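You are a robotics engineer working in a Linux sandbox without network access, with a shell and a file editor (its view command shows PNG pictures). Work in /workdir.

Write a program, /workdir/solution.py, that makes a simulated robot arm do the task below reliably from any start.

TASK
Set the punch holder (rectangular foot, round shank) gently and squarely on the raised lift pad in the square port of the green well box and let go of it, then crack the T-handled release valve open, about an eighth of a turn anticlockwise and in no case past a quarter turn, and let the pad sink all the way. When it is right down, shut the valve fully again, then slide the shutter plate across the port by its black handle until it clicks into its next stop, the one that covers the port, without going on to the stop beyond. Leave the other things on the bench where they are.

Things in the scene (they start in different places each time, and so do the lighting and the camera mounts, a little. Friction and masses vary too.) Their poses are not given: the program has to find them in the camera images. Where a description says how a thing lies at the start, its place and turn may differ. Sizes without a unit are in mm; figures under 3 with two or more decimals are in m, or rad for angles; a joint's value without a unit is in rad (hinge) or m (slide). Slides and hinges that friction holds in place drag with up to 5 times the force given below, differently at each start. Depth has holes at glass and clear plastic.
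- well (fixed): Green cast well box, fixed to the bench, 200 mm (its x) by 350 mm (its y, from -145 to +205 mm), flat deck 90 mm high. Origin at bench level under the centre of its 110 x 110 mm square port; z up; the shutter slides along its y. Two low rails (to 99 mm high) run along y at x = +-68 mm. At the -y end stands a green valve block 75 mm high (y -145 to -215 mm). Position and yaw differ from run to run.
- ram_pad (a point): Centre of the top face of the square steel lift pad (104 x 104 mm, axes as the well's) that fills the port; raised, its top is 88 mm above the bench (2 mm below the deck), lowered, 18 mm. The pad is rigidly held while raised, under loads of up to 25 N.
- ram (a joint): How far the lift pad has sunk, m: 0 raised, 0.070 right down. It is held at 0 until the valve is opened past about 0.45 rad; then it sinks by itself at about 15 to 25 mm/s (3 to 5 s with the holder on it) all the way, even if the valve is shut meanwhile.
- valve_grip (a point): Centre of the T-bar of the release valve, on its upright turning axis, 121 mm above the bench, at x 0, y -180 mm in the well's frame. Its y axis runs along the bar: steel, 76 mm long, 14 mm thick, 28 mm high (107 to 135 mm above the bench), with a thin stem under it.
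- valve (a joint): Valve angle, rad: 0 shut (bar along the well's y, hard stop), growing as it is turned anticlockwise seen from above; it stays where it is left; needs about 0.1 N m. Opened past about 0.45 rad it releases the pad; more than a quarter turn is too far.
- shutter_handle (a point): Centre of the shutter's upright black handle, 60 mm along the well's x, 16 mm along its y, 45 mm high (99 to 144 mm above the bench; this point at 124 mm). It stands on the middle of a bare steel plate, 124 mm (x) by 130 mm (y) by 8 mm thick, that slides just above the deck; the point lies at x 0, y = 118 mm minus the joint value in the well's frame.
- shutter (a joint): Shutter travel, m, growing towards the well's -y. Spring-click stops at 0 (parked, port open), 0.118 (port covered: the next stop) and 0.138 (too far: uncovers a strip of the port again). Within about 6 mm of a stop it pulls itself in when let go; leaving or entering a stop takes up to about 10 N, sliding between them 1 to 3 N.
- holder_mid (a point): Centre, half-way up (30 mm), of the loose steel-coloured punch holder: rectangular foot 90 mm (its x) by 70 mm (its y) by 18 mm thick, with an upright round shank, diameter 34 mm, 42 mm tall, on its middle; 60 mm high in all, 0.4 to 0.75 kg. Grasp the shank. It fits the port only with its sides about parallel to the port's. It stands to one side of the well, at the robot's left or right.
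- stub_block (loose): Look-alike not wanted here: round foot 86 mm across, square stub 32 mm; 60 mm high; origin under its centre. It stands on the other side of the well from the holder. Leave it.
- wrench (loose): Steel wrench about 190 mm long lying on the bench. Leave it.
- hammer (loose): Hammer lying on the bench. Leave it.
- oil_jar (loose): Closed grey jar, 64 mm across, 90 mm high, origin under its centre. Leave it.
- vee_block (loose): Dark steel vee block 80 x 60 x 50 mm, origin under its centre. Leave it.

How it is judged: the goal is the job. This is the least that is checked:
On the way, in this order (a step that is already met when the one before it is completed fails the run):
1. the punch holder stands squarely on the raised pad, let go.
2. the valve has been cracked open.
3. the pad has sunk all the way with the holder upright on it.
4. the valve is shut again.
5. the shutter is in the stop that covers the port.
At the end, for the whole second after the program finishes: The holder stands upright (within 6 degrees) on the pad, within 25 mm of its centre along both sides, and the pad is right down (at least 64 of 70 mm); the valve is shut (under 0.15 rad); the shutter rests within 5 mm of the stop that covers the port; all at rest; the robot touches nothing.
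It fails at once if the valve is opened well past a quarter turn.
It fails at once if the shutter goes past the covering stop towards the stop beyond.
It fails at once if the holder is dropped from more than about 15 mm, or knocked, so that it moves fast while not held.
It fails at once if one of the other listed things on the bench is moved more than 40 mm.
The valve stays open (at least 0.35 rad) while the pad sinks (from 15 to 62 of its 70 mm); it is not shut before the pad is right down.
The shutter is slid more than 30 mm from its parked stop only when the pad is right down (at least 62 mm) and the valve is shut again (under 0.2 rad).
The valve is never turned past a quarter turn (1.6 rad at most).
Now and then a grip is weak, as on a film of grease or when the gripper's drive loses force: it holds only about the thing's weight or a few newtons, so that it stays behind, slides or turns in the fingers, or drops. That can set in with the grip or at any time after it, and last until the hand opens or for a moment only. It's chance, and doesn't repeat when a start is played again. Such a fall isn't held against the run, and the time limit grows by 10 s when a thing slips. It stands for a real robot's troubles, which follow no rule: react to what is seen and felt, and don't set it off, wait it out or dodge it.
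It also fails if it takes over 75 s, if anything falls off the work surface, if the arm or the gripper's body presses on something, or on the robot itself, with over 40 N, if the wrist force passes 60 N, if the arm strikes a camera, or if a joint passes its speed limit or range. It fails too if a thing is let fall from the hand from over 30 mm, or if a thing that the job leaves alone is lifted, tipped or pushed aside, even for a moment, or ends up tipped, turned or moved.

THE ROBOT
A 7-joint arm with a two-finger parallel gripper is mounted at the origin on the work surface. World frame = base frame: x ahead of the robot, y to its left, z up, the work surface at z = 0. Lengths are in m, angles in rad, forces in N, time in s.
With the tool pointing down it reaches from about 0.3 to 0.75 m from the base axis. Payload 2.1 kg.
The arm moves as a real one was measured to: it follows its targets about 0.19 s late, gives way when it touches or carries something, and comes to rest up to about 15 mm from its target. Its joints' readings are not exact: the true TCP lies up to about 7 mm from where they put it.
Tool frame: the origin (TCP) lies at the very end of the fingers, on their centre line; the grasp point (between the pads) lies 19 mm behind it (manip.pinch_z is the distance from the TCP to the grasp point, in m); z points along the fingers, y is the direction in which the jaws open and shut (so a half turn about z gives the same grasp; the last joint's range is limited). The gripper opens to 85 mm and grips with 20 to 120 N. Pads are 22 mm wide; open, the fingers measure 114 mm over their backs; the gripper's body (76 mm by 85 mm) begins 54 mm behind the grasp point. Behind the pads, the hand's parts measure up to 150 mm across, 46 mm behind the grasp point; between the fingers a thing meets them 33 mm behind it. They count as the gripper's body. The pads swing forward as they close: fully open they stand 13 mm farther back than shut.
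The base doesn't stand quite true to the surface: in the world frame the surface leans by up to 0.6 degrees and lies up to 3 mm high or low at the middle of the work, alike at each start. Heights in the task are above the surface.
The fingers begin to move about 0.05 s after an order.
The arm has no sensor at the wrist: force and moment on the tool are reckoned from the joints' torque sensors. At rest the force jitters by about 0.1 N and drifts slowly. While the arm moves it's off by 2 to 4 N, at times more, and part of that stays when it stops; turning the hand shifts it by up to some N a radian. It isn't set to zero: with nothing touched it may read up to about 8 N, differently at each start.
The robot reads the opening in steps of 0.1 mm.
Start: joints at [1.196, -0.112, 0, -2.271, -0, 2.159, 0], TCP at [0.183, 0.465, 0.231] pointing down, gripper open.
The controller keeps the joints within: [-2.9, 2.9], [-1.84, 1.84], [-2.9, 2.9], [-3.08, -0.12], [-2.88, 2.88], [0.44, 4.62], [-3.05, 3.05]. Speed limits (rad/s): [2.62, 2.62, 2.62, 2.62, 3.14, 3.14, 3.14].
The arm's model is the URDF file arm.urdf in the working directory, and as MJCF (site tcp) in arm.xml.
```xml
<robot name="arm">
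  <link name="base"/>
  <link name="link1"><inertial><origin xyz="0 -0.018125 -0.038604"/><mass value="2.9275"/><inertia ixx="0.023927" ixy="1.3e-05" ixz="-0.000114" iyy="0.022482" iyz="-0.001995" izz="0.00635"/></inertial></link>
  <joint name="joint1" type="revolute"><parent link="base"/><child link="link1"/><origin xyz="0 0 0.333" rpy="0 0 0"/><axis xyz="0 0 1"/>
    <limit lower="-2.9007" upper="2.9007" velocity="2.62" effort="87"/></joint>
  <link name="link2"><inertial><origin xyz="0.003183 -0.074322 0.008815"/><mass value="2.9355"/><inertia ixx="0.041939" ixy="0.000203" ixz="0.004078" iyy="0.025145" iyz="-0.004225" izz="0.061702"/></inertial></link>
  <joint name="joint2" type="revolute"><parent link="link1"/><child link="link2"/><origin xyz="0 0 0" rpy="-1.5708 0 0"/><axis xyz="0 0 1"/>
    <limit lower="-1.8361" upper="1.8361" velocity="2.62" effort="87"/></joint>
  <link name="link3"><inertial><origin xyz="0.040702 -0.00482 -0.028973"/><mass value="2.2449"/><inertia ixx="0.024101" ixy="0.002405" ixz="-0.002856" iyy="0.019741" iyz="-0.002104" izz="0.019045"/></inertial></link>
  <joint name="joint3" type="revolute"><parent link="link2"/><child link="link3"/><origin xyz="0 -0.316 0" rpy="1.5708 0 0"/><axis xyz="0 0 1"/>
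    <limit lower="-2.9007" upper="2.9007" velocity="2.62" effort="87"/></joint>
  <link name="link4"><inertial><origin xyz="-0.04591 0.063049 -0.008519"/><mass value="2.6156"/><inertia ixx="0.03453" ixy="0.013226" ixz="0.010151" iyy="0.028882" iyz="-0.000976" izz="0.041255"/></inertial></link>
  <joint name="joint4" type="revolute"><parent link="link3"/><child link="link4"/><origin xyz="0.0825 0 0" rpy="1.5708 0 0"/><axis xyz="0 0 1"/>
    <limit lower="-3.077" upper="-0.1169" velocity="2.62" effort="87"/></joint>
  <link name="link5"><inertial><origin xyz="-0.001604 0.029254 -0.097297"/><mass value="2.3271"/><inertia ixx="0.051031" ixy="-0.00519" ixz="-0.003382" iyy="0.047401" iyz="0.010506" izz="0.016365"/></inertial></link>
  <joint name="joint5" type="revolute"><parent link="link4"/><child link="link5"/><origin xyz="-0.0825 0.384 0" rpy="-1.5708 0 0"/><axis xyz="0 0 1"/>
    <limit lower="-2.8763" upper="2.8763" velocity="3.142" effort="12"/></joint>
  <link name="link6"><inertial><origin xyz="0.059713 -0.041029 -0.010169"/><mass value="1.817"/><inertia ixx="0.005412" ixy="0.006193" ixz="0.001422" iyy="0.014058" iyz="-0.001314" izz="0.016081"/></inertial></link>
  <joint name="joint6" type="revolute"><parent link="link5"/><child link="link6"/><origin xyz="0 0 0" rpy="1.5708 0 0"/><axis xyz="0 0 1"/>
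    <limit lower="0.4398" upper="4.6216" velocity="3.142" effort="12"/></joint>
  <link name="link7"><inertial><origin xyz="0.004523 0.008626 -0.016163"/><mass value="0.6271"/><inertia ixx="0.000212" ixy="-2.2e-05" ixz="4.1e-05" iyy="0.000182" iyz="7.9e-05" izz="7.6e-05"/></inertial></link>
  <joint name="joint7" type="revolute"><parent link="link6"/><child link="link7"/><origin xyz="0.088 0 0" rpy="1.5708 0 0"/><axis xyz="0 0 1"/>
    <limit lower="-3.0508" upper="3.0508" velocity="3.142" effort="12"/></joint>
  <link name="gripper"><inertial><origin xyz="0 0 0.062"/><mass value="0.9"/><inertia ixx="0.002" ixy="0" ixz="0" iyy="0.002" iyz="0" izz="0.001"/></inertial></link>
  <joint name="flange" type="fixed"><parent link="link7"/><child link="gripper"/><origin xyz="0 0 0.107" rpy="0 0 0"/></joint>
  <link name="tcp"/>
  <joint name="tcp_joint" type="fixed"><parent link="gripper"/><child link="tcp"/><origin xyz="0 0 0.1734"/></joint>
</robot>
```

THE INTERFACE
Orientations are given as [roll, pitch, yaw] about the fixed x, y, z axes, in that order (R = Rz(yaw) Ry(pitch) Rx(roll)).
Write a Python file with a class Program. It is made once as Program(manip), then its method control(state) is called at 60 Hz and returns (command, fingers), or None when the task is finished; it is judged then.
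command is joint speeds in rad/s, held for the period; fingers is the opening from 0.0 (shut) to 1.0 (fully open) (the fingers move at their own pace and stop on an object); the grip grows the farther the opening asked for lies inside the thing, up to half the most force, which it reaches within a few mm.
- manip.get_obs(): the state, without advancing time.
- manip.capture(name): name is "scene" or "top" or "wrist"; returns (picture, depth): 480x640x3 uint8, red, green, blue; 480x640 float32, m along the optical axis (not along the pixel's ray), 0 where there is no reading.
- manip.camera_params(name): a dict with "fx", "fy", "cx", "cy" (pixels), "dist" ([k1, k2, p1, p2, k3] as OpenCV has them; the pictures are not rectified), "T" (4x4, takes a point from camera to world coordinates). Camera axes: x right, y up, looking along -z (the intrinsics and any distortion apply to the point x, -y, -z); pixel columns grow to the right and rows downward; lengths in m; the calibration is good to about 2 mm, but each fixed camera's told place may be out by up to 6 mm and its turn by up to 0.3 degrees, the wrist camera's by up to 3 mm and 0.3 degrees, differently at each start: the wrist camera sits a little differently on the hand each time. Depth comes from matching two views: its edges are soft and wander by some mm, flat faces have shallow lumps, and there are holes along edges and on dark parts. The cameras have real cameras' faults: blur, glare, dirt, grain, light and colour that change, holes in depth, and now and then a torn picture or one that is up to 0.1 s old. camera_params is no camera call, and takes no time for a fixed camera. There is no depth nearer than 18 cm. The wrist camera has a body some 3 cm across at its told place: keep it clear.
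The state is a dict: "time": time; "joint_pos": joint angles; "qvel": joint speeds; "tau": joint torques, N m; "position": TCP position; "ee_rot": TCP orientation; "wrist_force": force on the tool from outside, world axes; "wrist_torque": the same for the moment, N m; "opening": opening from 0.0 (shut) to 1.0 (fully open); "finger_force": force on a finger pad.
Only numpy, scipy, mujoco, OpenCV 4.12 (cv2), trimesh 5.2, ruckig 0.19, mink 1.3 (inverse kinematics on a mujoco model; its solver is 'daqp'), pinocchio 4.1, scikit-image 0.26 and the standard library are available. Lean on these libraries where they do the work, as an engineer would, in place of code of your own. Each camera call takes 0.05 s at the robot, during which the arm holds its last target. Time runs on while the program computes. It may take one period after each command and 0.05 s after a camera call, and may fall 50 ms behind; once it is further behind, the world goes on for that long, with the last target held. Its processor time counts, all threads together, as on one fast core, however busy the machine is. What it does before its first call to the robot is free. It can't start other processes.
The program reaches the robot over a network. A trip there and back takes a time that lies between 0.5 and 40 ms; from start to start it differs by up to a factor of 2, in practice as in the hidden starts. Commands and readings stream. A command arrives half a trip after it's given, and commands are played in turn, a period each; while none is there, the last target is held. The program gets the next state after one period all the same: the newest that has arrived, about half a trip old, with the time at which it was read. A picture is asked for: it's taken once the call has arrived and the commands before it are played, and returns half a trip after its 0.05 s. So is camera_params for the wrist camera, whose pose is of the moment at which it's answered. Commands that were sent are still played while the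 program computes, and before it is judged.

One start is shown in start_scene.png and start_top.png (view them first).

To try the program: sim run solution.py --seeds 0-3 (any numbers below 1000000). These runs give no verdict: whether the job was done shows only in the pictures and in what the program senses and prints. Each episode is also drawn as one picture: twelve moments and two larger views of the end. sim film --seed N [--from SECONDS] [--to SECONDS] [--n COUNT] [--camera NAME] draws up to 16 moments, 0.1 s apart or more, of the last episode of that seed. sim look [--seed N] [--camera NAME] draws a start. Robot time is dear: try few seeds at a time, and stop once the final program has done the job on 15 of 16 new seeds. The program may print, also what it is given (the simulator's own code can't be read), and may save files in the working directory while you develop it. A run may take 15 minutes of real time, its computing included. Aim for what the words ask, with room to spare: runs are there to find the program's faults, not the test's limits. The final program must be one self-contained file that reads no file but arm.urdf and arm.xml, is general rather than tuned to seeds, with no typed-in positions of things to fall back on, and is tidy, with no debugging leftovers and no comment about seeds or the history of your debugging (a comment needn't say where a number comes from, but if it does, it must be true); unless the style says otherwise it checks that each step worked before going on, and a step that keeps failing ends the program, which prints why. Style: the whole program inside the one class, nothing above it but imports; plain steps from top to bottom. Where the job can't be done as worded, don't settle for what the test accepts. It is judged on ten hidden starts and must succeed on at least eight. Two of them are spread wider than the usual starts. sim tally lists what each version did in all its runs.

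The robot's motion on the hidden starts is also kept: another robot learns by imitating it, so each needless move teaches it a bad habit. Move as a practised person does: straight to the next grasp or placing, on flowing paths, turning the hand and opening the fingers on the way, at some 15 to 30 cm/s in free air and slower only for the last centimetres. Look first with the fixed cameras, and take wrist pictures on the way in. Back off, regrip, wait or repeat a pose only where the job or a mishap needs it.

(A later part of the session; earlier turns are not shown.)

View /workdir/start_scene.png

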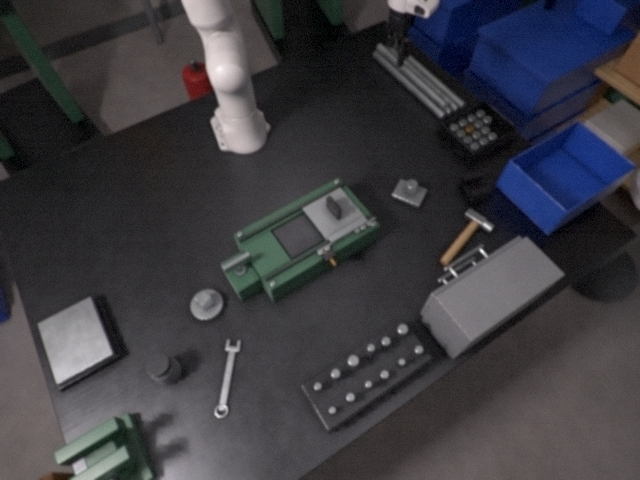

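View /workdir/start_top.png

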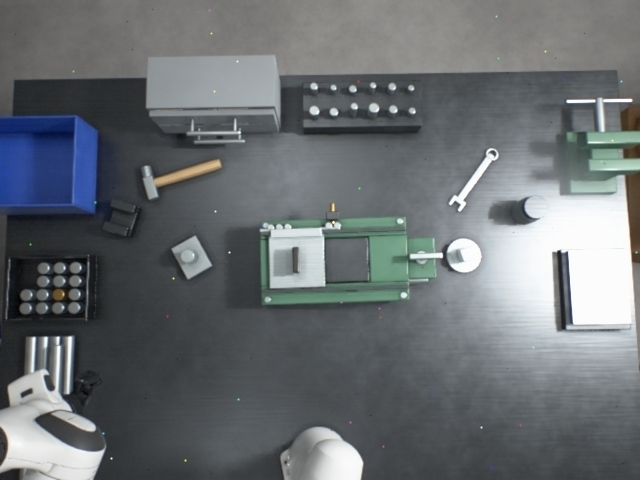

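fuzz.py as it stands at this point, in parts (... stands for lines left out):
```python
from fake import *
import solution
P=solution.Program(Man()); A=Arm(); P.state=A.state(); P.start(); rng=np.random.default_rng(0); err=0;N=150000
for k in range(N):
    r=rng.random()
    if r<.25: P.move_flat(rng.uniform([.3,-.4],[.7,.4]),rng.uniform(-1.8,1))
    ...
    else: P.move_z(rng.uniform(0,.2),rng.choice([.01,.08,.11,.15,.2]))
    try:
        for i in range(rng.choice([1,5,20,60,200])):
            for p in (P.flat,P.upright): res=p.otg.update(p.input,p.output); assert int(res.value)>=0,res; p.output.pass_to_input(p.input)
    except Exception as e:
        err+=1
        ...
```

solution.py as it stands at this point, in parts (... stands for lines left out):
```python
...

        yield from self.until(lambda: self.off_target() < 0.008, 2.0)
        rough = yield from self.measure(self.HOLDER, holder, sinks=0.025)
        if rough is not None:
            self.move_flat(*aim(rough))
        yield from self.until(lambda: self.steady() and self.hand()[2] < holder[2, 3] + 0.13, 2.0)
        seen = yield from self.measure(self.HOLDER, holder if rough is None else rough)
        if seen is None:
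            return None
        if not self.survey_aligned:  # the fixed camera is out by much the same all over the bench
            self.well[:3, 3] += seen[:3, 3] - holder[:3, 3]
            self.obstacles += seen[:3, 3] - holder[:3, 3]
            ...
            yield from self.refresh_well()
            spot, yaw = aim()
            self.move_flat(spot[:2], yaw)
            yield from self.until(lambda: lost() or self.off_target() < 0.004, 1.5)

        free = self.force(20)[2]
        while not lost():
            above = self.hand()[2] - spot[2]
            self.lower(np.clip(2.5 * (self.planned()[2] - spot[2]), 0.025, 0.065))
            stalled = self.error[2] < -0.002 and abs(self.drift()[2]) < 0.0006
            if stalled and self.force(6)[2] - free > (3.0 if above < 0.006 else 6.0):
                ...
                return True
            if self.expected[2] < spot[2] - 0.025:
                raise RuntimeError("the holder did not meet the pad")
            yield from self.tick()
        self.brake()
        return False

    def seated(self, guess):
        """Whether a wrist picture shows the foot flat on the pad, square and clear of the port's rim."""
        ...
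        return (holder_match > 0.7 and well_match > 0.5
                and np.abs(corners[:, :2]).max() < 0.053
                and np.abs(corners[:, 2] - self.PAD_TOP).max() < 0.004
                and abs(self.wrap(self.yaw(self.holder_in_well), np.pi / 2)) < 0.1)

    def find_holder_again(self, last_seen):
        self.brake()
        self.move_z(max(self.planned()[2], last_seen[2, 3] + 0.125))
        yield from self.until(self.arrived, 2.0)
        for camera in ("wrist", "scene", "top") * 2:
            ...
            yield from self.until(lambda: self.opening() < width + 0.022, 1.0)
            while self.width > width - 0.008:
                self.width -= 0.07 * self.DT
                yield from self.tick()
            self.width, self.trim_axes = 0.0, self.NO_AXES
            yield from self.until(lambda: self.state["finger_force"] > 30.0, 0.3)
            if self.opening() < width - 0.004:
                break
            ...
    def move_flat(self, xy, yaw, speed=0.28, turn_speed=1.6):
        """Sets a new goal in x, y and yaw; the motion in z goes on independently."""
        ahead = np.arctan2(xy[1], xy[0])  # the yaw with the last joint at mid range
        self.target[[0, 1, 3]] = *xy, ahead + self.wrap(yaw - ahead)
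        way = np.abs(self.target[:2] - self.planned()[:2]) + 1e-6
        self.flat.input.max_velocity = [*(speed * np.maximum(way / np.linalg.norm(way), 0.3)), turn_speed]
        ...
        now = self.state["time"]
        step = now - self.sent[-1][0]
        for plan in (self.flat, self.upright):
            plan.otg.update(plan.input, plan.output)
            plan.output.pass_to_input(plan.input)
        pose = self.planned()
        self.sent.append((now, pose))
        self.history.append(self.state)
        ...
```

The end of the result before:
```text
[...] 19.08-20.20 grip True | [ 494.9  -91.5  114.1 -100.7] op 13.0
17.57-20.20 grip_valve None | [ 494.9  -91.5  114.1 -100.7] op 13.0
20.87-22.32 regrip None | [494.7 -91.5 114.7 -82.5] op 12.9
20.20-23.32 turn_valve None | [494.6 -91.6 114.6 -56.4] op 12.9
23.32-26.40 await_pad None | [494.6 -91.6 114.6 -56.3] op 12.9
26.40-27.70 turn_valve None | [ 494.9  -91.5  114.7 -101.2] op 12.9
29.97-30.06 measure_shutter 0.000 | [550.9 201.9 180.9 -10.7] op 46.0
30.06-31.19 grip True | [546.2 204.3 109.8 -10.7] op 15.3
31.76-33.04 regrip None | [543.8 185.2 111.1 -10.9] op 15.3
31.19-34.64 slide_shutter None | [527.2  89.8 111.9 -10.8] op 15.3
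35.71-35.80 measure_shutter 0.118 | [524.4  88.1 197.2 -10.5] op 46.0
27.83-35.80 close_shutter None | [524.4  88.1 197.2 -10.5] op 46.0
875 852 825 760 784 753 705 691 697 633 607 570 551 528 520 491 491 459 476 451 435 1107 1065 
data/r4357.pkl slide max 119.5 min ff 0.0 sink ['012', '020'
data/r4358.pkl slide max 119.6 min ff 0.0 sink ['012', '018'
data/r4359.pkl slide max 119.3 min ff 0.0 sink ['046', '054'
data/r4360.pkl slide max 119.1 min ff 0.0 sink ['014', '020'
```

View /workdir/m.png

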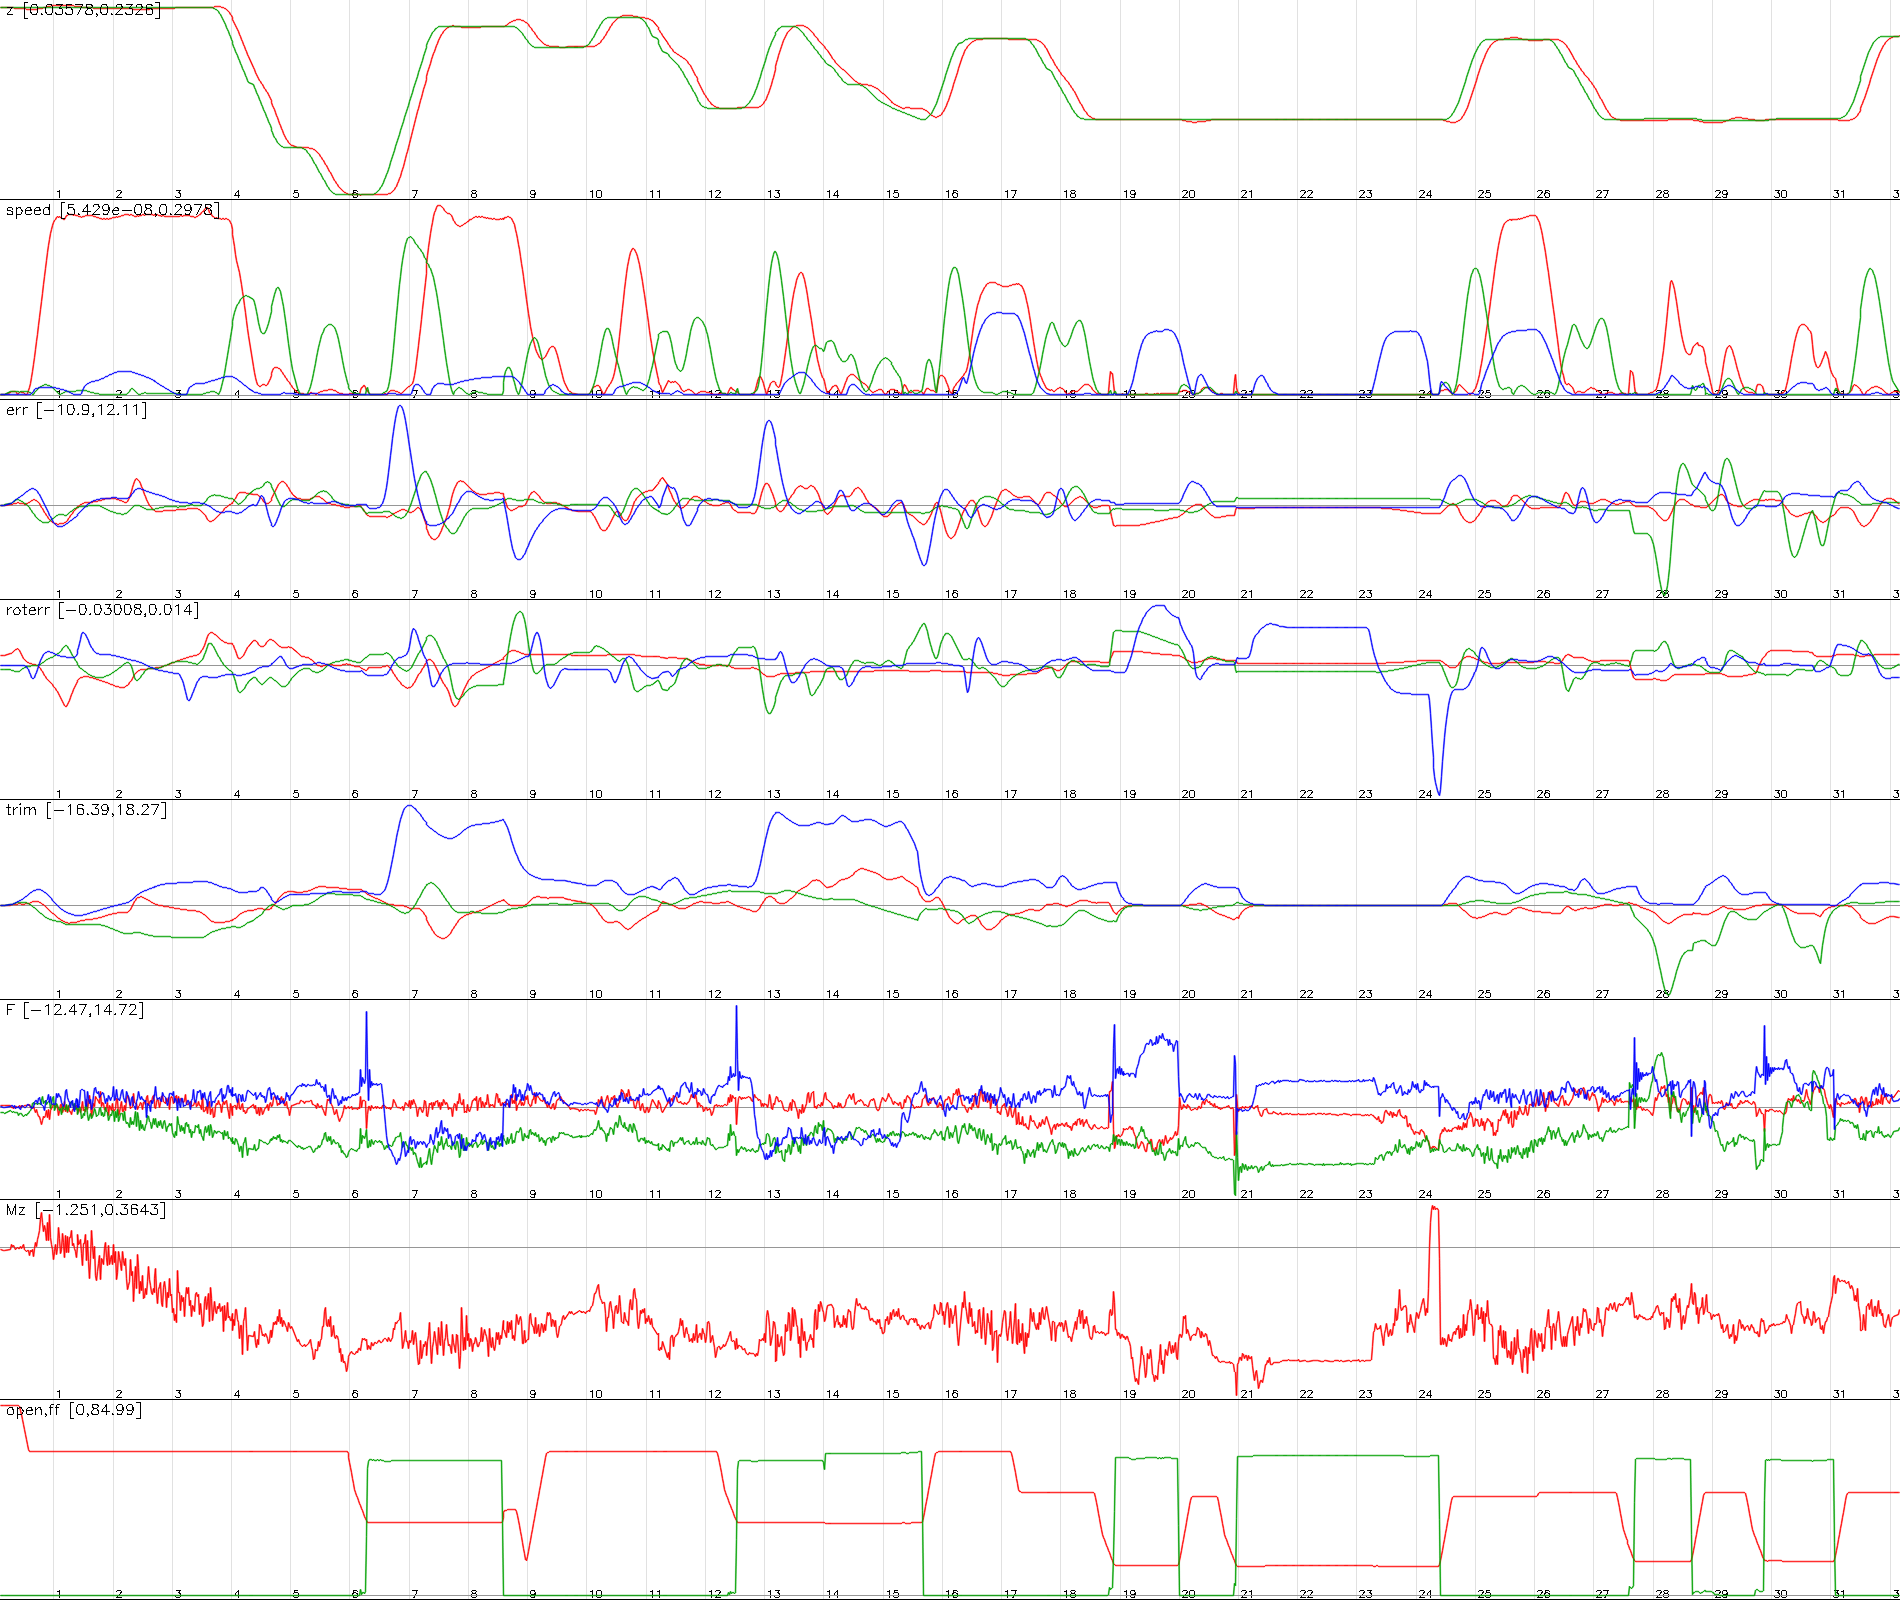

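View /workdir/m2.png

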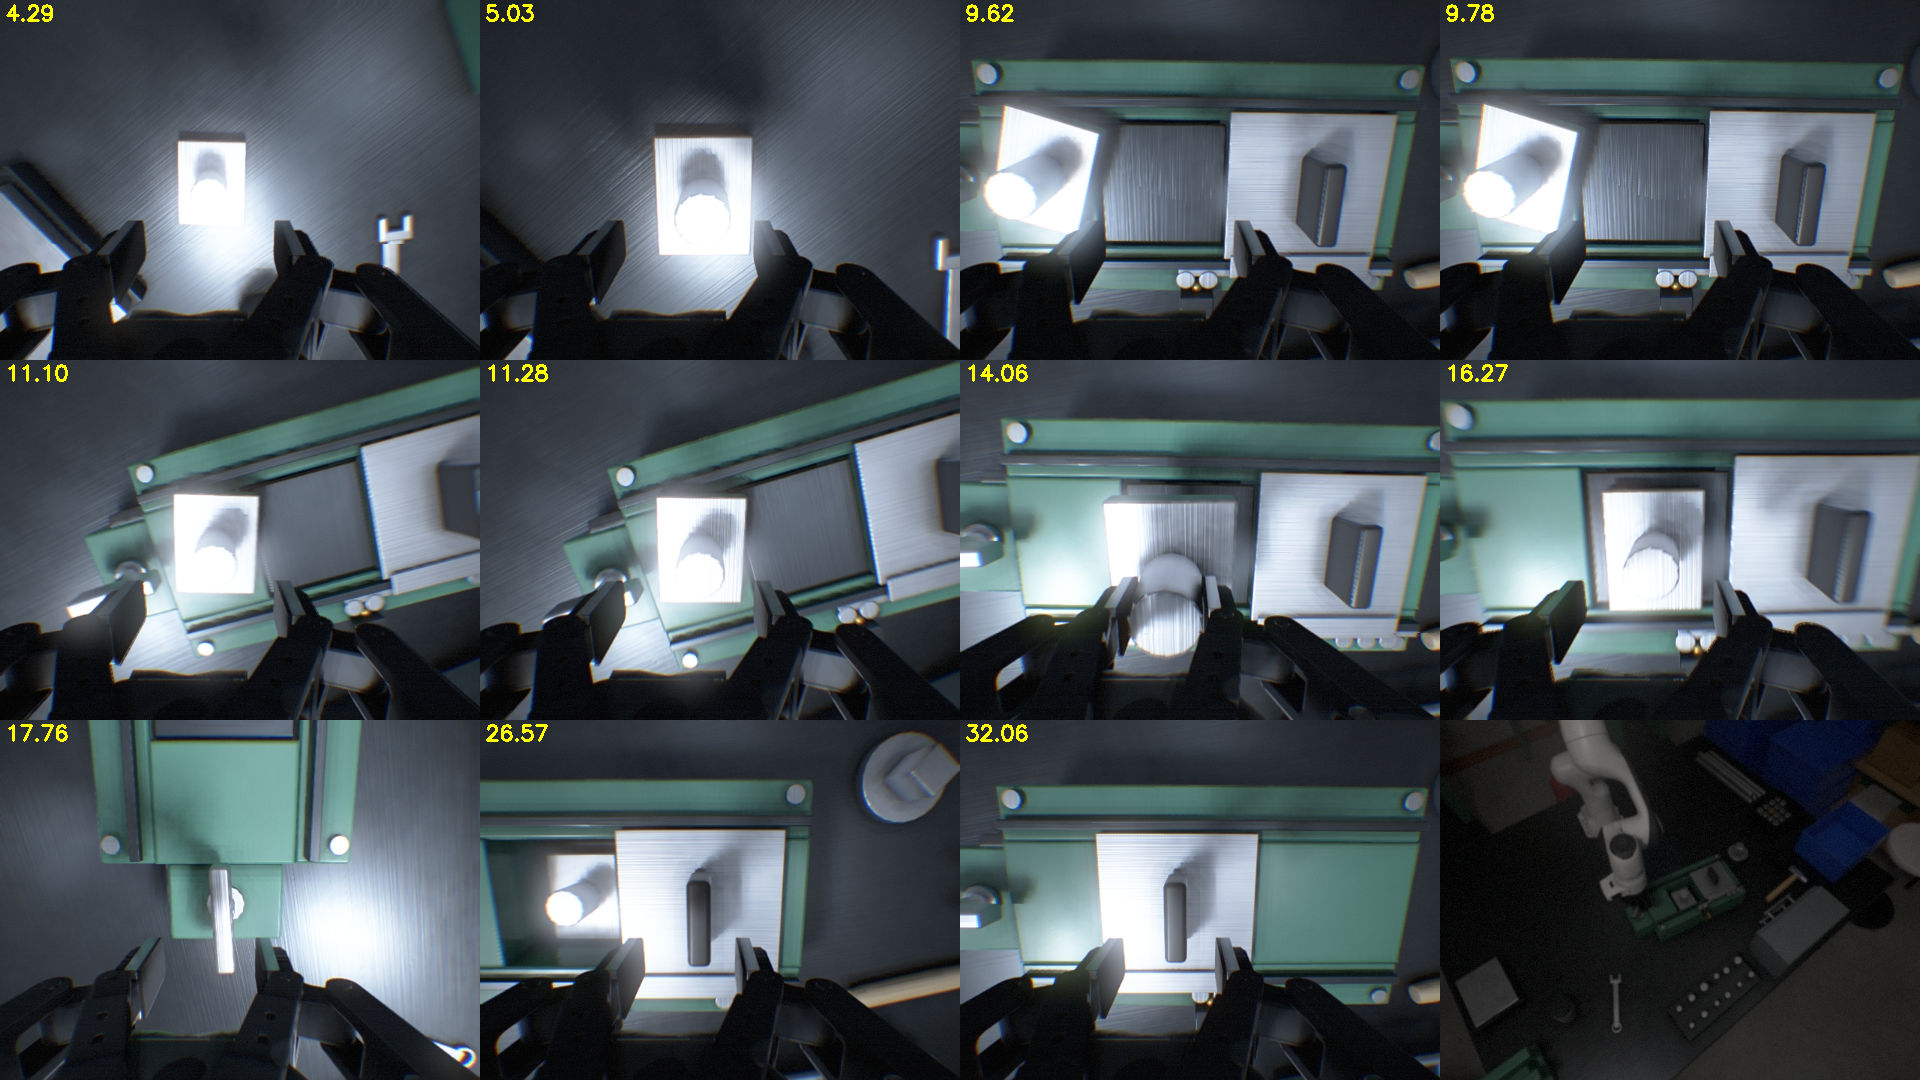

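```bash
cd /workdir; cat > e8.py <<'E'
exec(open('ed.py').read())
rep('''            self.move_flat(*aim(rough))
        yield from self.until(lambda: self.steady() and self.hand()[2] < holder[2, 3] + 0.13, 2.0)
        seen = yield from self.measure(self.HOLDER, holder if rough is None else rough)
''','''            self.move_flat(*aim(rough))
''') if 0 else None
a=s.index('        if rough is not None:'); b=s.index('        if seen is None:\n            return None\n        if not self.survey')
s=s[:a]+'''        if rough is None:
            return None
        self.move_flat(*aim(rough))
        yield from self.until(lambda: self.off_target() < 0.012, 2.0)
        self.move_z(rough[2, 3] + 0.05, 0.15)
        yield from self.until(lambda: self.hand()[2] < rough[2, 3] + (0.13 if self.steady() else 0.10), 2.0)
        seen = yield from self.measure(self.HOLDER, rough)
'''+s[b:]
rep('self.off_target() < 0.004, 1.5','self.off_target() < 0.008, 1.5')
rep('0.025, 0.065))','0.025, 0.08))')
rep('< 0.053','< 0.052');rep('np.pi / 2)) < 0.1)','np.pi / 2)) < 0.06)')
rep('''        self.brake()
        self.move_z(max(self.planned()[2], last_seen[2, 3] + 0.125))
''','''        """Stops high enough to see a holder on the bench or on the well, and looks all round."""
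        self.brake()
        overview = self.well[2, 3] + min(self.height_needed(self.target[:2]) + 0.06, self.CARRY_Z)
        self.move_z(max(self.target[2], overview, last_seen[2, 3] + 0.125))
''')
rep('''            yield from self.tick()
        self.brake()
        return False
''','''            yield from self.tick()
        self.brake()
        return False
''')
rep('''            plan.otg.update(plan.input, plan.output)
            plan.output.pass_to_input(plan.input)
''','''            finished = plan.otg.update(plan.input, plan.output) == ruckig.Result.Finished
            plan.output.pass_to_input(plan.input)
            if finished and plan is self.flat:  # rounding residues can defeat the next calculation
                plan.input.current_position = plan.input.target_position
                plan.input.current_velocity = plan.input.current_acceleration = [0.0] * 3
''')
rep('= *xy, ahead + self.wrap(yaw - ahead)','= np.round([*xy, ahead + self.wrap(yaw - ahead)], 5)')
save()
E
python e8.py; python - <<'E'
s=open('fuzz.py').read()
s=s.replace("p.output.pass_to_input(p.input)","p.output.pass_to_input(p.input); (res==solution.ruckig.Result.Finished and p is P.flat) and snap(p)").replace("for k in range(N)","def snap(p):\n    p.input.current_position=p.input.target_position; p.input.current_velocity=p.input.current_acceleration=[0.]*3\nfor k in range(N)")
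open('fuzz.py','w').write(s)
E
python fuzz.py; cat solution.py
```

```text
(<class 'ruckig.RuckigError'>, <class 'Exception'>, <class 'BaseException'>, <class 'object'>) 
[ruckig] error in step 1, dof: 0 input: 
inp.synchronization = Synchronization.Phase
inp.current_position = [0.02867210684474992]
inp.current_velocity = [-0.02981344055748335]
inp.current_acceleration = [0.6912027826114419]
inp.target_position = [0.1027341835634163]
inp.target_velocity = [0]
inp.target_acceleration = [0]
inp.max_velocity = [0.01]
inp.max_acceleration = [0.7]
inp.max_jerk = [6]
inp.max_position = [inf]
inp.min_position = [-inf]

1 150000
import collections
import types

import cv2
import mink
import mujoco
import numpy as np
import ruckig
from scipy import fft
from scipy.spatial.transform import Rotation


class Program:
    """Sets the punch holder on the lift pad, lowers the pad and closes the shutter.

    The steps are generators that yield one command per control period. Poses of things are
    4x4 matrices; a pose of the hand, which always points down, is (x, y, z, yaw).
    """

    DT = 1 / 60
    TRIES = 4
    DEPTH_NOISE = {"wrist": 0.002, "top": 0.004, "scene": 0.004}

    # The arm's servo: springs and dampers at the joints and at the tool (shifting, turning).
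    STIFFNESS = [74, 53, 90, 33, 45, 39, 20], [306, 21]
    DAMPING = [10.5, 10.0, 4.5, 6.8, 1.9, 3.5, 2.2], [19, 2.9]
    FRICTION = np.array([1.14, 1.35, 0, 0.84, 0, 1.34, 0.58])
    DELAY, LAG = 0.095, 0.05

    # Pose errors are trimmed out along chosen axes only; along the others the arm gives way.
    ALL_AXES, NO_AXES = np.eye(6), np.zeros((6, 6))
    TRIM_LIMIT = np.array([0.05] * 3 + [0.08] * 3)

    # Solids as (x0, x1, y0, y1, z0, z1) in mm; a seventh entry marks an upright cylinder.
    HOLDER = [(-45, 45, -35, 35, 0, 18), (-17, 17, -17, 17, 18, 60, "round")]
    STUB = [(-43, 43, -43, 43, 0, 18, "round"), (-16, 16, -16, 16, 18, 60)]
    CASTING = [(-100, 100, -145, -55, 0, 90), (-100, 100, 55, 205, 0, 90),
               (-100, -55, -55, 55, 0, 90), (55, 100, -55, 55, 0, 90),
               (-72, -64, -145, 205, 90, 99), (64, 72, -145, 205, 90, 99),
               (-50, 50, -215, -145, 0, 75)]
    PAD = [(-52, 52, -52, 52, 0, 88)]
    T_BAR = [(-7, 7, -218, -142, 107, 135)]
    SHUTTER = [(-62, 62, 53, 183, 91, 99), (-30, 30, 110, 126, 99, 144)]
    WELL = CASTING + PAD + T_BAR + SHUTTER

    PAD_TOP, PAD_STROKE = 0.088, 0.070
    VALVE_Y, VALVE_OPEN = -0.180, np.pi / 4
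    HANDLE_Y, SHUTTER_STROKE = 0.118, 0.118
    SHANK_WIDTH, BAR_WIDTH, HANDLE_WIDTH, MAX_WIDTH = 0.034, 0.014, 0.016, 0.085
    SPARE_WIDTH = 0.030  # how much wider than a thing the fingers stand on the way to or from it

    # Heights of the fingertips: over the holder's base, and over the bench for the rest.
    SHANK_GRIP_Z, BAR_GRIP_Z, HANDLE_GRIP_Z = 0.026, 0.108, 0.110
    CRUISE_Z, CARRY_Z = 0.195, 0.205

    def __init__(self, manip):
        cv2.setNumThreads(1)
        self.manip = manip
        model = mujoco.MjModel.from_xml_path("arm.xml")
        self.arm = mink.Configuration(model)
        self.tcp_task = mink.FrameTask("tcp", "site", position_cost=1.0, orientation_cost=1.0)
        self.elbow_task = mink.PostureTask(model, cost=[0, 0, 0.02, 0, 0, 0, 0])
        self.elbow_task.set_target(np.zeros(7))
        self.limits = [mink.ConfigurationLimit(model, min_distance_from_limits=0.06),
                       mink.VelocityLimit(model, {f"joint{i}": 2.0 for i in range(1, 8)})]
        self.flat = self.planner(acceleration=[0.7, 0.7, 5.0], jerk=[5.0, 5.0, 35.0])
        self.upright = self.planner(acceleration=[0.7], jerk=[6.0])
        self.cameras = {name: manip.camera_params(name) for name in ("top", "scene", "wrist")}
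        self.rays = {name: self.pixel_rays(p) for name, p in self.cameras.items()}
        self.steps = self.job()

    def control(self, state):
        self.state = state
        try:
            return next(self.steps, None)
        except RuntimeError as reason:
            print(f"Stopped: {reason}")
            return None

    # ------------------------------------------------------------------ the job

    def job(self):
        self.start()
        holder = yield from self.survey()
        yield from self.load_pad(holder)
        yield from self.grip_valve(0.0)
        yield from self.turn_valve(self.VALVE_OPEN)
        yield from self.await_pad()
        yield from self.turn_valve(0.0)
        yield from self.let_go(self.BAR_WIDTH)
        yield from self.close_shutter()
        print(f"Done after {self.state['time']:.1f} s")

    def survey(self):
        """Finds the well, the holder and whatever else is on the bench with the fixed cameras."""
        for camera in ("top", "scene") * self.TRIES:
            view = self.look(camera)
            self.well = yield from self.find_well(view)
            holder = yield from self.find_holder(view)
            if self.well is not None and holder is not None:
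                points = self.points(view, 2)
                apart = np.linalg.norm(points[:, :2] - holder[:2, 3], axis=1) > 0.05
                self.obstacles = points[apart & (points[:, 2] > 0.015) & (points[:, 2] < 0.17)]
                self.survey_aligned = False
                return holder
        raise RuntimeError("the cameras do not show both the well and the holder")

    def load_pad(self, holder):
        """Picks the holder up and sets it down, until it is seen to stand squarely on the pad."""
        for _ in range(self.TRIES):
            in_hand = yield from self.pick_holder(holder)
            placed = in_hand is not None and (yield from self.place_holder(in_hand))
            yield from self.let_go(self.SHANK_WIDTH)
            if placed:
                holder = self.tool() @ in_hand
                yield from self.set_off(*self.valve_aim(0.0), self.CRUISE_Z, clear=0.155)
                yield from self.until(lambda: self.hand()[2] > holder[2, 3] + 0.068, 2.0)
                if (yield from self.seated(holder)):
                    return
            print("The holder is not squarely on the pad: looking for it")
            holder = yield from self.find_holder_again(holder)
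            if (yield from self.seated(holder)):
                return
        raise RuntimeError("the holder could not be set squarely on the pad")

    def pick_holder(self, holder):
        """Grips the shank. Returns the holder's pose in the tool frame, or None on a miss."""
        def aim(pose):
            return (pose @ [0, 0, 0.04, 1])[:2], self.yaw(pose) + turn

        turn = self.choose_grip(holder)
        self.width = self.SHANK_WIDTH + self.SPARE_WIDTH
        needed = max(self.height_needed(holder[:2, 3]), holder[2, 3] - self.well[2, 3] + 0.12)
        spare = max(self.planned()[2] - self.well[2, 3] - needed, 0.0)
        yield from self.set_off(*aim(holder), needed + spare, clear=needed - 0.015)
        yield from self.until(lambda: self.closing_in(min(0.02 + 2 * spare, 0.12)), 8.0)
        self.move_z(holder[2, 3] + 0.075, 0.15)

        yield from self.until(lambda: self.off_target() < 0.008, 2.0)
        rough = yield from self.measure(self.HOLDER, holder, sinks=0.025)
        if rough is None:
            return None
        self.move_flat(*aim(rough))
        yield from self.until(lambda: self.off_target() < 0.012, 2.0)
        self.move_z(rough[2, 3] + 0.05, 0.15)
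        yield from self.until(lambda: self.hand()[2] < rough[2, 3] + (0.13 if self.steady() else 0.10), 2.0)
        seen = yield from self.measure(self.HOLDER, rough)
        if seen is None:
            return None
        if not self.survey_aligned:  # the fixed camera is out by much the same all over the bench
            self.well[:3, 3] += seen[:3, 3] - holder[:3, 3]
            self.obstacles += seen[:3, 3] - holder[:3, 3]
            self.survey_aligned = True

        if not (yield from self.grip(*aim(seen), seen[2, 3] + self.SHANK_GRIP_Z, self.SHANK_WIDTH)):
            return None
        in_hand = np.linalg.inv(self.tool()) @ seen
        in_hand[1, 3] = 0.0  # the jaws centre the shank
        return in_hand

    def place_holder(self, in_hand):
        """Carries the holder to the pad and lowers it until it bears. False if it is lost."""
        def aim():
            held = np.diag([1, -1, -1, 1]) @ in_hand
            yaw = self.heading() - self.wrap(self.yaw(held), np.pi / 2)
            return self.at_well(0, 0, self.PAD_TOP) - (self.frame(0, 0, 0, yaw) @ held)[:3, 3], yaw

        def lost():
            return self.opening() < self.SHANK_WIDTH - 0.008

        self.trim_axes = self.ALL_AXES
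        spot, yaw = aim()
        clear = np.clip(self.height_needed(spot[:2], climb=0.7), self.hand()[2] - self.well[2, 3] + 0.05, 0.17)
        yield from self.set_off(spot[:2], yaw, self.CARRY_Z, clear, stop=lost)
        yield from self.until(lambda: lost() or self.closing_in(0.04), 8.0)
        if not lost():
            self.move_z(spot[2] + 0.03, 0.08)
            yield from self.until(lambda: lost() or self.steady(), 2.0)
        if not lost():
            yield from self.refresh_well()
            spot, yaw = aim()
            self.move_flat(spot[:2], yaw)
            yield from self.until(lambda: lost() or self.off_target() < 0.008, 1.5)

        free = self.force(20)[2]
        while not lost():
            above = self.hand()[2] - spot[2]
            self.lower(np.clip(2.5 * (self.planned()[2] - spot[2]), 0.025, 0.08))
            stalled = self.error[2] < -0.002 and abs(self.drift()[2]) < 0.0006
            if stalled and self.force(6)[2] - free > (3.0 if above < 0.006 else 6.0):
                self.give_way()
                return True
            if self.expected[2] < spot[2] - 0.025:
                raise RuntimeError("the holder did not meet the pad")
            yield from self.tick()
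        self.brake()
        return False

    def seated(self, guess):
        """Whether a wrist picture shows the foot flat on the pad, square and clear of the port's rim."""
        view = self.look("wrist")
        holder, holder_match = yield from self.fit(view, self.HOLDER, guess)
        well, well_match = yield from self.fit(view, self.WELL, self.well)
        self.holder_in_well = np.linalg.inv(well) @ holder
        corners = [(x, y, 0, 1) for x in (-0.045, 0.045) for y in (-0.035, 0.035)] @ self.holder_in_well.T
        return (holder_match > 0.7 and well_match > 0.5
                and np.abs(corners[:, :2]).max() < 0.052
                and np.abs(corners[:, 2] - self.PAD_TOP).max() < 0.004
                and abs(self.wrap(self.yaw(self.holder_in_well), np.pi / 2)) < 0.06)

    def find_holder_again(self, last_seen):
        """Stops high enough to see a holder on the bench or on the well, and looks all round."""
        self.brake()
        overview = self.well[2, 3] + min(self.height_needed(self.target[:2]) + 0.06, self.CARRY_Z)
        self.move_z(max(self.target[2], overview, last_seen[2, 3] + 0.125))
        yield from self.until(self.arrived, 2.0)
        for camera in ("wrist", "scene", "top") * 2:
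            holder = yield from self.find_holder(self.look(camera))
            if holder is not None:
                return holder
        raise RuntimeError("the holder is not to be seen standing upright anywhere")

    def grip_valve(self, angle):
        """Grips the T-bar, which stands at about `angle`."""
        for _ in range(self.TRIES):
            yield from self.come_over(*self.valve_aim(angle))
            yield from self.refresh_well()
            z = self.at_well(0, self.VALVE_Y, self.BAR_GRIP_Z)[2]
            if (yield from self.grip(*self.valve_aim(angle), z, self.BAR_WIDTH)):
                self.valve_shut_yaw = self.target[3] - angle
                return
            yield from self.let_go(self.BAR_WIDTH)
        raise RuntimeError("the valve's bar could not be gripped")

    def valve_aim(self, angle):
        return self.at_well(0, self.VALVE_Y, 0.121)[:2], self.heading() - np.pi / 2 + angle

    def turn_valve(self, angle):
        """Turns the gripped bar to `angle`; for 0, until it bears on its hard stop.

        Flat pads shut on the bar keep it in line with the hand, so the hand's yaw is the valve's.
        """
        def slipping():
            return self.opening() > self.BAR_WIDTH + 0.0015

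        for _ in range(self.TRIES):
            self.move_flat(self.target[:2], self.valve_shut_yaw + (angle or -0.04), turn_speed=1.0)
            yield from self.until(lambda: slipping() or self.arrived(), 3.0)
            if not slipping() and abs(self.wrap(self.hand()[3] - self.valve_shut_yaw) - angle) < 0.06:
                return
            print("The bar did not follow the hand: gripping it again")
            yield from self.regrip(self.BAR_WIDTH)
        raise RuntimeError("the valve could not be turned")

    def await_pad(self):
        """Waits, hand on the valve, for the pad to sink; goes to look if the arm hides the port."""
        if (yield from self.watch_pad(("scene", "top"), 7.0)):
            return
        print("The fixed cameras do not show the pad down: looking into the port")
        yield from self.let_go(self.BAR_WIDTH)
        yield from self.set_off(self.at_well(0, 0, 0)[:2], self.heading(), self.CRUISE_Z, clear=0.145)
        yield from self.until(self.arrived, 4.0)
        if not (yield from self.watch_pad(("wrist",), 3.0)):
            raise RuntimeError("the pad has not sunk all the way")
        yield from self.grip_valve(self.VALVE_OPEN)

    def watch_pad(self, cameras, timeout):
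        """Whether the holder is seen to reach the bottom of the port and stay there."""
        end, down_since = self.state["time"] + timeout, None
        while self.state["time"] < end:
            for camera in cameras:
                sunk = yield from self.measure_sinking(camera)
                if sunk is not None:
                    down = sunk > self.PAD_STROKE - 0.005
                    down_since = (down_since or self.state["time"]) if down else None
                    if down and self.state["time"] > down_since + 0.45:
                        return True
                    break
            yield from self.wait(0.05)
        return False

    def close_shutter(self):
        def aim():
            return self.at_well(0, self.HANDLE_Y - travel, 0.124)[:2], self.heading()

        travel = 0.0
        for _ in range(self.TRIES):
            yield from self.come_over(*aim())
            travel = yield from self.measure_shutter(travel)
            z = self.at_well(0, self.HANDLE_Y - travel, self.HANDLE_GRIP_Z)[2]
            if (yield from self.grip(*aim(), z, self.HANDLE_WIDTH)):
                yield from self.slide_shutter(self.SHUTTER_STROKE - travel)
                travel = self.SHUTTER_STROKE
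            yield from self.let_go(self.HANDLE_WIDTH)
            self.move_z(self.well[2, 3] + self.CRUISE_Z)
            yield from self.until(self.arrived, 2.0)
            travel = yield from self.measure_shutter(travel)
            if abs(travel - self.SHUTTER_STROKE) < 0.0035:
< truncated lines 315-542 >
...nd self.state["time"] < end:
            yield from self.tick()

    def wait(self, seconds):
        yield from self.until(lambda: False, seconds)

    def planned(self):
        x, y, yaw = self.flat.input.current_position
        return np.array([x, y, self.upright.input.current_position[0], yaw])

    def arrived(self):
        return np.abs(self.expected - self.target).max() < 0.006 and np.abs(self.state["qvel"]).max() < 0.04

    def closing_in(self, distance):
        """Whether the plan is within `distance` of its goal sideways, with the turn nearly done."""
        way = self.planned() - self.target
        return np.hypot(way[0], way[1]) < distance and abs(way[3]) < 0.1 + 8 * distance

    def steady(self):
        """Whether the hand moves only up or down, so that even a stale picture places things rightly."""
        return self.off_target() < 0.006 and np.linalg.norm(self.drift()[:2]) < 0.002

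    def off_target(self):
        """How far the hand is from its goal sideways, counting a turn at the foot's corner."""
        way = self.hand() - self.target
        return np.hypot(way[0], way[1]) + 0.05 * abs(self.wrap(way[3]))

    def hand(self):
        return np.r_[self.state["position"], self.state["ee_rot"][2]]

    def tool(self, state=None):
        state = state or self.state
        pose = self.frame(*state["position"], 0)
        pose[:3, :3] = Rotation.from_euler("xyz", state["ee_rot"]).as_matrix()
        return pose

    def opening(self):
        return self.state["opening"] * self.MAX_WIDTH

    def force(self, periods):
        return np.mean([state["wrist_force"] for state in list(self.history)[-periods:]], axis=0)

    def drift(self):
        """How far the hand has moved in the last tenth of a second."""
        return self.state["position"] - self.history[-6]["position"]

    # ------------------------------------------------------------------ seeing

    def look(self, camera):
        """A depth picture with the camera's pose at the moment it was taken."""
        depth = self.manip.capture(camera)[1]
        pose = self.cameras[camera]["T"]
        if camera == "wrist":
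            before, after = self.state, self.manip.get_obs()
            share = np.clip(1 - 0.05 / max(after["time"] - before["time"], 0.05), 0, 1)
            tool = self.tool(before)
            turn = Rotation.from_matrix(self.tool(after)[:3, :3] @ tool[:3, :3].T)
            tool[:3, :3] = (turn ** share).as_matrix() @ tool[:3, :3]
            tool[:3, 3] += share * (after["position"] - before["position"])
            pose = tool @ self.mount
        return types.SimpleNamespace(camera=camera, depth=depth, pose=pose)

    def measure(self, solids, guess, sinks=0.003):
        """Refines a pose from a wrist picture; None if the thing is not there.

        A stale picture makes things seem lower to a descending camera, so the height may
        come out no more than `sinks` below the guess.
        """
        for _ in range(3):
            pose, match = yield from self.fit(self.look("wrist"), solids, guess)
            if match > 0.6 and np.linalg.norm(pose[:2, 3] - guess[:2, 3]) < 0.04:
                pose[2, 3] = max(pose[2, 3], guess[2, 3] - sinks)
                return pose
        return None

    def refresh_well(self):
        seen = yield from self.measure(self.WELL, self.well)
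        if seen is not None:
            self.well = seen

    def measure_sinking(self, camera):
        """How far the holder has sunk, or None if this camera cannot tell."""
        view = self.look(camera)
        well, match = yield from self.fit(view, self.CASTING + self.SHUTTER, self.well)
        levels = np.arange(-0.004, self.PAD_STROKE + 0.007, 0.002)
        poses = [well @ self.frame(0, 0, -sunk, 0) @ self.holder_in_well for sunk in levels]
        window = self.crop(view, [(-45, 45, -45, 45, 20, 150)], well, 0.0, 4 if camera == "wrist" else 1)
        best, pixels = self.likeliest(view, window, well, self.HOLDER, poses)
        return levels[best] if match > 0.4 and pixels > 60 else None

    def measure_shutter(self, guess):
        """The shutter's travel, from where it and the casting lie in one wrist picture."""
        travels = np.arange(-0.004, 0.145, 0.002)
        for start in (guess, guess, *np.linspace(0, self.SHUTTER_STROKE, 5)):
            view = self.look("wrist")
            shutter = [(x0, x1, y0 - 1000 * start, y1 - 1000 * start, z0, z1)
                       for x0, x1, y0, y1, z0, z1 in self.SHUTTER]
            well, match = yield from self.fit(view, self.CASTING + self.T_BAR + shutter, self.well)
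            poses = [well @ self.frame(0, -travel, 0, 0) for travel in travels]
            window = self.crop(view, [(-15, 15, -100, 190, 99, 144)], well, 0.0, 4)
            best, pixels = self.likeliest(view, window, well, self.SHUTTER, poses)
            if match > 0.8 and pixels > 300:
                well[2, 3] = max(well[2, 3], self.well[2, 3] - 0.003)
                self.well = well
                return travels[best]
        raise RuntimeError("the shutter is not to be seen")

    def likeliest(self, view, window, well, solids, poses):
        """Which of `poses` of a moving part of the well agrees best, and on how many of its pixels."""
        (rays, depth), origin = window, view.pose[:3, 3]
        casting = self.render(origin, rays, self.CASTING, well)
        tolerance = 2 * self.DEPTH_NOISE[view.camera]
        models = np.array([self.render(origin, rays, solids, pose) for pose in poses])
        agree = np.nan_to_num(np.exp(-((depth - np.minimum(models, casting)) / tolerance) ** 2))
        best = agree.sum(axis=(1, 2)).argmax()
        return best, agree[best][models[best] < casting - 1e-4].sum()

    def find_well(self, view):
        for guess in self.search(view, self.WELL, 0.012, np.arange(0, 360, 6), 2):
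            pose, match = yield from self.fit(view, self.WELL, guess)
            if match > 0.6:
                return pose
        return None

    def find_holder(self, view):
        """The best match for the holder that does not match the stub block better."""
        best, best_lead = None, 0.0
        for guess in self.search(view, self.HOLDER, 0.004, np.arange(0, 180, 15), 3):
            pose, match = yield from self.fit(view, self.HOLDER, guess)
            if match > 0.7 and pose[2, 2] > np.cos(0.35):
                rays, depth = self.crop(view, self.HOLDER, pose, 0.01, 1)
                misfit = [np.nanmean(np.minimum(np.abs(depth - cv2.GaussianBlur(
                    self.render(view.pose[:3, 3], rays, solids, pose), (0, 0), 1.3)), 0.012))
                    for solids in (self.HOLDER, self.STUB)]
                if misfit[1] - misfit[0] > best_lead:
                    best, best_lead = pose, misfit[1] - misfit[0]
        return best

    def search(self, view, solids, cell, angles, count):
        """Rough poses at which upright `solids` best match a height map of the arm's reach."""
        corner, size = np.array([0.15, -0.65]), np.array([0.70, 1.30])
        shape = np.ceil(size / cell).astype(int)
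        points = self.points(view, 2 if view.camera == "wrist" else 1)
        index = ((points[:, :2] - corner) / cell).astype(int)
        inside = (index > 0).all(1) & (index < shape).all(1) & (np.abs(points[:, 2] - 0.08) < 0.11)
        heights = np.full(shape, -1, np.float32)
        np.maximum.at(heights, tuple(index[inside].T), points[inside, 2])
        known = (heights > -1).astype(np.float32)
        heights *= known

        half = int(max(np.hypot(max(-s[0], s[1]), max(-s[2], s[3])) for s in solids) / 1000 / cell) + 3
        grid = np.mgrid[-half:half + 1, -half:half + 1].astype(np.float32) * cell
        above = np.dstack([*grid, np.ones_like(grid[0])])
        down = np.zeros_like(above) + np.float32([1e-6, 1e-6, -1])
        padded = [fft.next_fast_len(int(n) + 2 * half, real=True) for n in shape]
        maps = fft.rfft2([known, heights, heights ** 2], padded)
        misfits, bases = [], []
        for angle in np.radians(angles):
            top = 1 - self.render(above, down, solids, self.frame(0, 0, 0, angle))
            used = cv2.dilate((top > 0.001).astype(np.float32), np.ones((5, 5)))
            kernels = fft.rfft2(np.array([used, top, top ** 2])[:, ::-1, ::-1], padded)
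            sums = fft.irfft2(maps[[0, 1, 2, 0, 0, 1]] * kernels[[0, 0, 0, 1, 2, 1]], padded)
            n, h, hh, t, tt, ht = sums[:, half:half + shape[0], half:half + shape[1]]
            enough, n = n > 0.45 * used.sum(), np.maximum(n, 1)
            base = (h - t) / n
            spread = np.maximum(tt / n - (t / n) ** 2, 1e-6)
            misfits.append(np.where(enough, ((hh - 2 * ht + tt) / n - base ** 2) / spread, np.inf))
            bases.append(base)
        misfits = np.array(misfits)
        for _ in range(count):
            k, i, j = np.unravel_index(misfits.argmin(), misfits.shape)
            yield self.frame(*(corner + (np.array([i, j]) + 0.5) * cell), bases[k][i, j], np.radians(angles[k]))
            misfits[:, max(i - 8, 0):i + 9, max(j - 8, 0):j + 9] = np.inf

    def fit(self, view, solids, pose, margin=0.012):
        """Aligns rendered with measured depth, coarse to fine, a few iterations per period.

        Returns the pose and the share of the thing's pixels that agree with it.
        """
        origin, pose, match = view.pose[:3, 3], pose.copy(), 0.0
        noise = self.DEPTH_NOISE[view.camera]
        finest = max(1, round(np.sqrt(self.crop(view, solids, pose, margin, 8)[1].size * 64 / 12000)))
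        for stride, rounds in ((3 * finest, 6), (finest, 4)):
            rays, depth = self.crop(view, solids, pose, margin + 0.01 * (stride > finest), stride)
            valid = np.isfinite(depth)
            if valid.sum() < 30 or min(depth.shape) < 4:
                return pose, 0.0
            weight = cv2.GaussianBlur(valid.astype(np.float32), (0, 0), 1.0) + 1e-6
            depth = cv2.GaussianBlur(np.nan_to_num(depth), (0, 0), 1.0) / weight
            for i in range(rounds):
                sharp = self.render(origin, rays, solids, pose)
                on_thing = sharp < self.render(origin, rays, [], pose) - 1e-4
                used = valid & (cv2.dilate(on_thing.astype(np.uint8), np.ones((7, 7))) > 0)
                model = cv2.GaussianBlur(sharp, (0, 0), np.hypot(1.0, 1.3 / stride))
                surface = rays * model[..., None]
                normal = np.cross(np.gradient(surface, axis=1)[used], np.gradient(surface, axis=0)[used])
                normal /= (normal * rays[used]).sum(1, keepdims=True)
                slope = np.hypot(*np.gradient(model))[used]
                residual = (depth - model)[used]
                spread = noise ** 2 + (0.6 * slope) ** 2
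                jacobian = np.hstack([normal, np.cross(surface[used] + origin - pose[:3, 3], normal)])
                weighted = jacobian / (spread + residual ** 2)[:, None]
                change = np.linalg.solve(weighted.T @ jacobian + np.diag([1e4] * 3 + [1e2] * 3), weighted.T @ residual)
                pose[:3, 3] += change[:3]
                pose[:3, :3] = Rotation.from_rotvec(change[3:]).as_matrix() @ pose[:3, :3]
                agree = (residual ** 2 < 4 * spread)[on_thing[used]]
                match = agree.mean() if agree.size > 30 else 0.0
                if stride == finest and i % 2:
                    yield from self.tick()
        return pose, match

    def crop(self, view, solids, pose, margin, stride):
        """World rays and depths (NaN where unknown) of the pixels round `solids`."""
        limits = np.array([s[:6] for s in solids]) / 1000
        low, high = limits[:, 0::2].min(0) - margin, limits[:, 1::2].max(0) + margin
        box = np.array(np.meshgrid(*zip(low, high), 1)).reshape(4, -1)
        x, y, z, _ = np.linalg.inv(view.pose) @ pose @ box
        p, z = self.cameras[view.camera], np.maximum(-z, 0.05)
        u, v = np.clip(p["cx"] + p["fx"] * x / z, 8, 631), np.clip(p["cy"] - p["fy"] * y / z, 8, 471)
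        window = np.s_[int(v.min()) - 8:int(v.max()) + 9:stride, int(u.min()) - 8:int(u.max()) + 9:stride]
        rays = cv2.transform(np.ascontiguousarray(self.rays[view.camera][window]), view.pose[:3, :3])
        return rays, np.where(view.depth[window] > 0, view.depth[window], np.nan)

    def points(self, view, stride):
        depth = view.depth[::stride, ::stride]
        cloud = cv2.transform(self.rays[view.camera][::stride, ::stride] * depth[..., None], view.pose[:3])
        return cloud[depth > 0]

    @staticmethod
    def render(origin, rays, solids, pose):
        """Depth along `rays` to `solids` at `pose`, standing on an endless floor."""
        ox, oy, oz = np.moveaxis(np.float32((origin - pose[:3, 3]) @ pose[:3, :3] * 1000), -1, 0)
        dx, dy, dz = cv2.split(cv2.transform(rays, pose[:3, :3].T * 1000) + np.float32(1e-6))
        depth = np.abs(oz / dz)
        for solid in solids:
            x0, x1, y0, y1, z0, z1 = map(float, solid[:6])
            enter, leave = (z1 - oz) / dz, (z0 - oz) / dz
            if "round" in solid[6:]:
                a, b = dx * dx + dy * dy, ox * dx + oy * dy
                reach = x1 * x1 * a - (ox * dy - oy * dx) ** 2
                root = np.sign(reach) * np.sqrt(np.abs(reach))
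                enter, leave = np.maximum(enter, (-b - root) / a), np.minimum(leave, (-b + root) / a)
            else:
                for a, b in (((x0 - ox) / dx, (x1 - ox) / dx), ((y0 - oy) / dy, (y1 - oy) / dy)):
                    enter, leave = np.maximum(enter, np.minimum(a, b)), np.minimum(leave, np.maximum(a, b))
            depth = np.where(enter < np.minimum(leave, depth), enter, depth)
        return depth

    @staticmethod
    def pixel_rays(p):
        """Each pixel's ray in the camera frame, scaled to unit depth."""
        matrix = np.array([[p["fx"], 0, p["cx"]], [0, p["fy"], p["cy"]], [0, 0, 1]])
        pixels = np.dstack(np.meshgrid(np.arange(640.0), np.arange(480.0)))
        x, y = cv2.undistortPoints(pixels.reshape(-1, 1, 2), matrix, np.array(p["dist"])).reshape(480, 640, 2).transpose(2, 0, 1)
        return np.dstack([x, -y, -np.ones_like(x)]).astype(np.float32)

    # ------------------------------------------------------------------ geometry

    def at_well(self, x, y, z):
        return (self.well @ [x, y, z, 1])[:3]

    def heading(self):
        """The hand's yaw with the jaws along the well and the camera on the robot's side."""
        return self.wrap(self.yaw(self.well), np.pi)

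    @staticmethod
    def frame(x, y, z, yaw):
        c, s = np.cos(yaw), np.sin(yaw)
        return np.array([[c, -s, 0, x], [s, c, 0, y], [0, 0, 1, z], [0, 0, 0, 1]])

    @staticmethod
    def pointing_down(yaw):
        return Rotation.from_euler("xyz", [np.pi, 0, yaw])

    @staticmethod
    def yaw(pose):
        return np.arctan2(pose[1, 0], pose[0, 0])

    @staticmethod
    def wrap(angle, period=2 * np.pi):
        return (angle + period / 2) % period - period / 2
```

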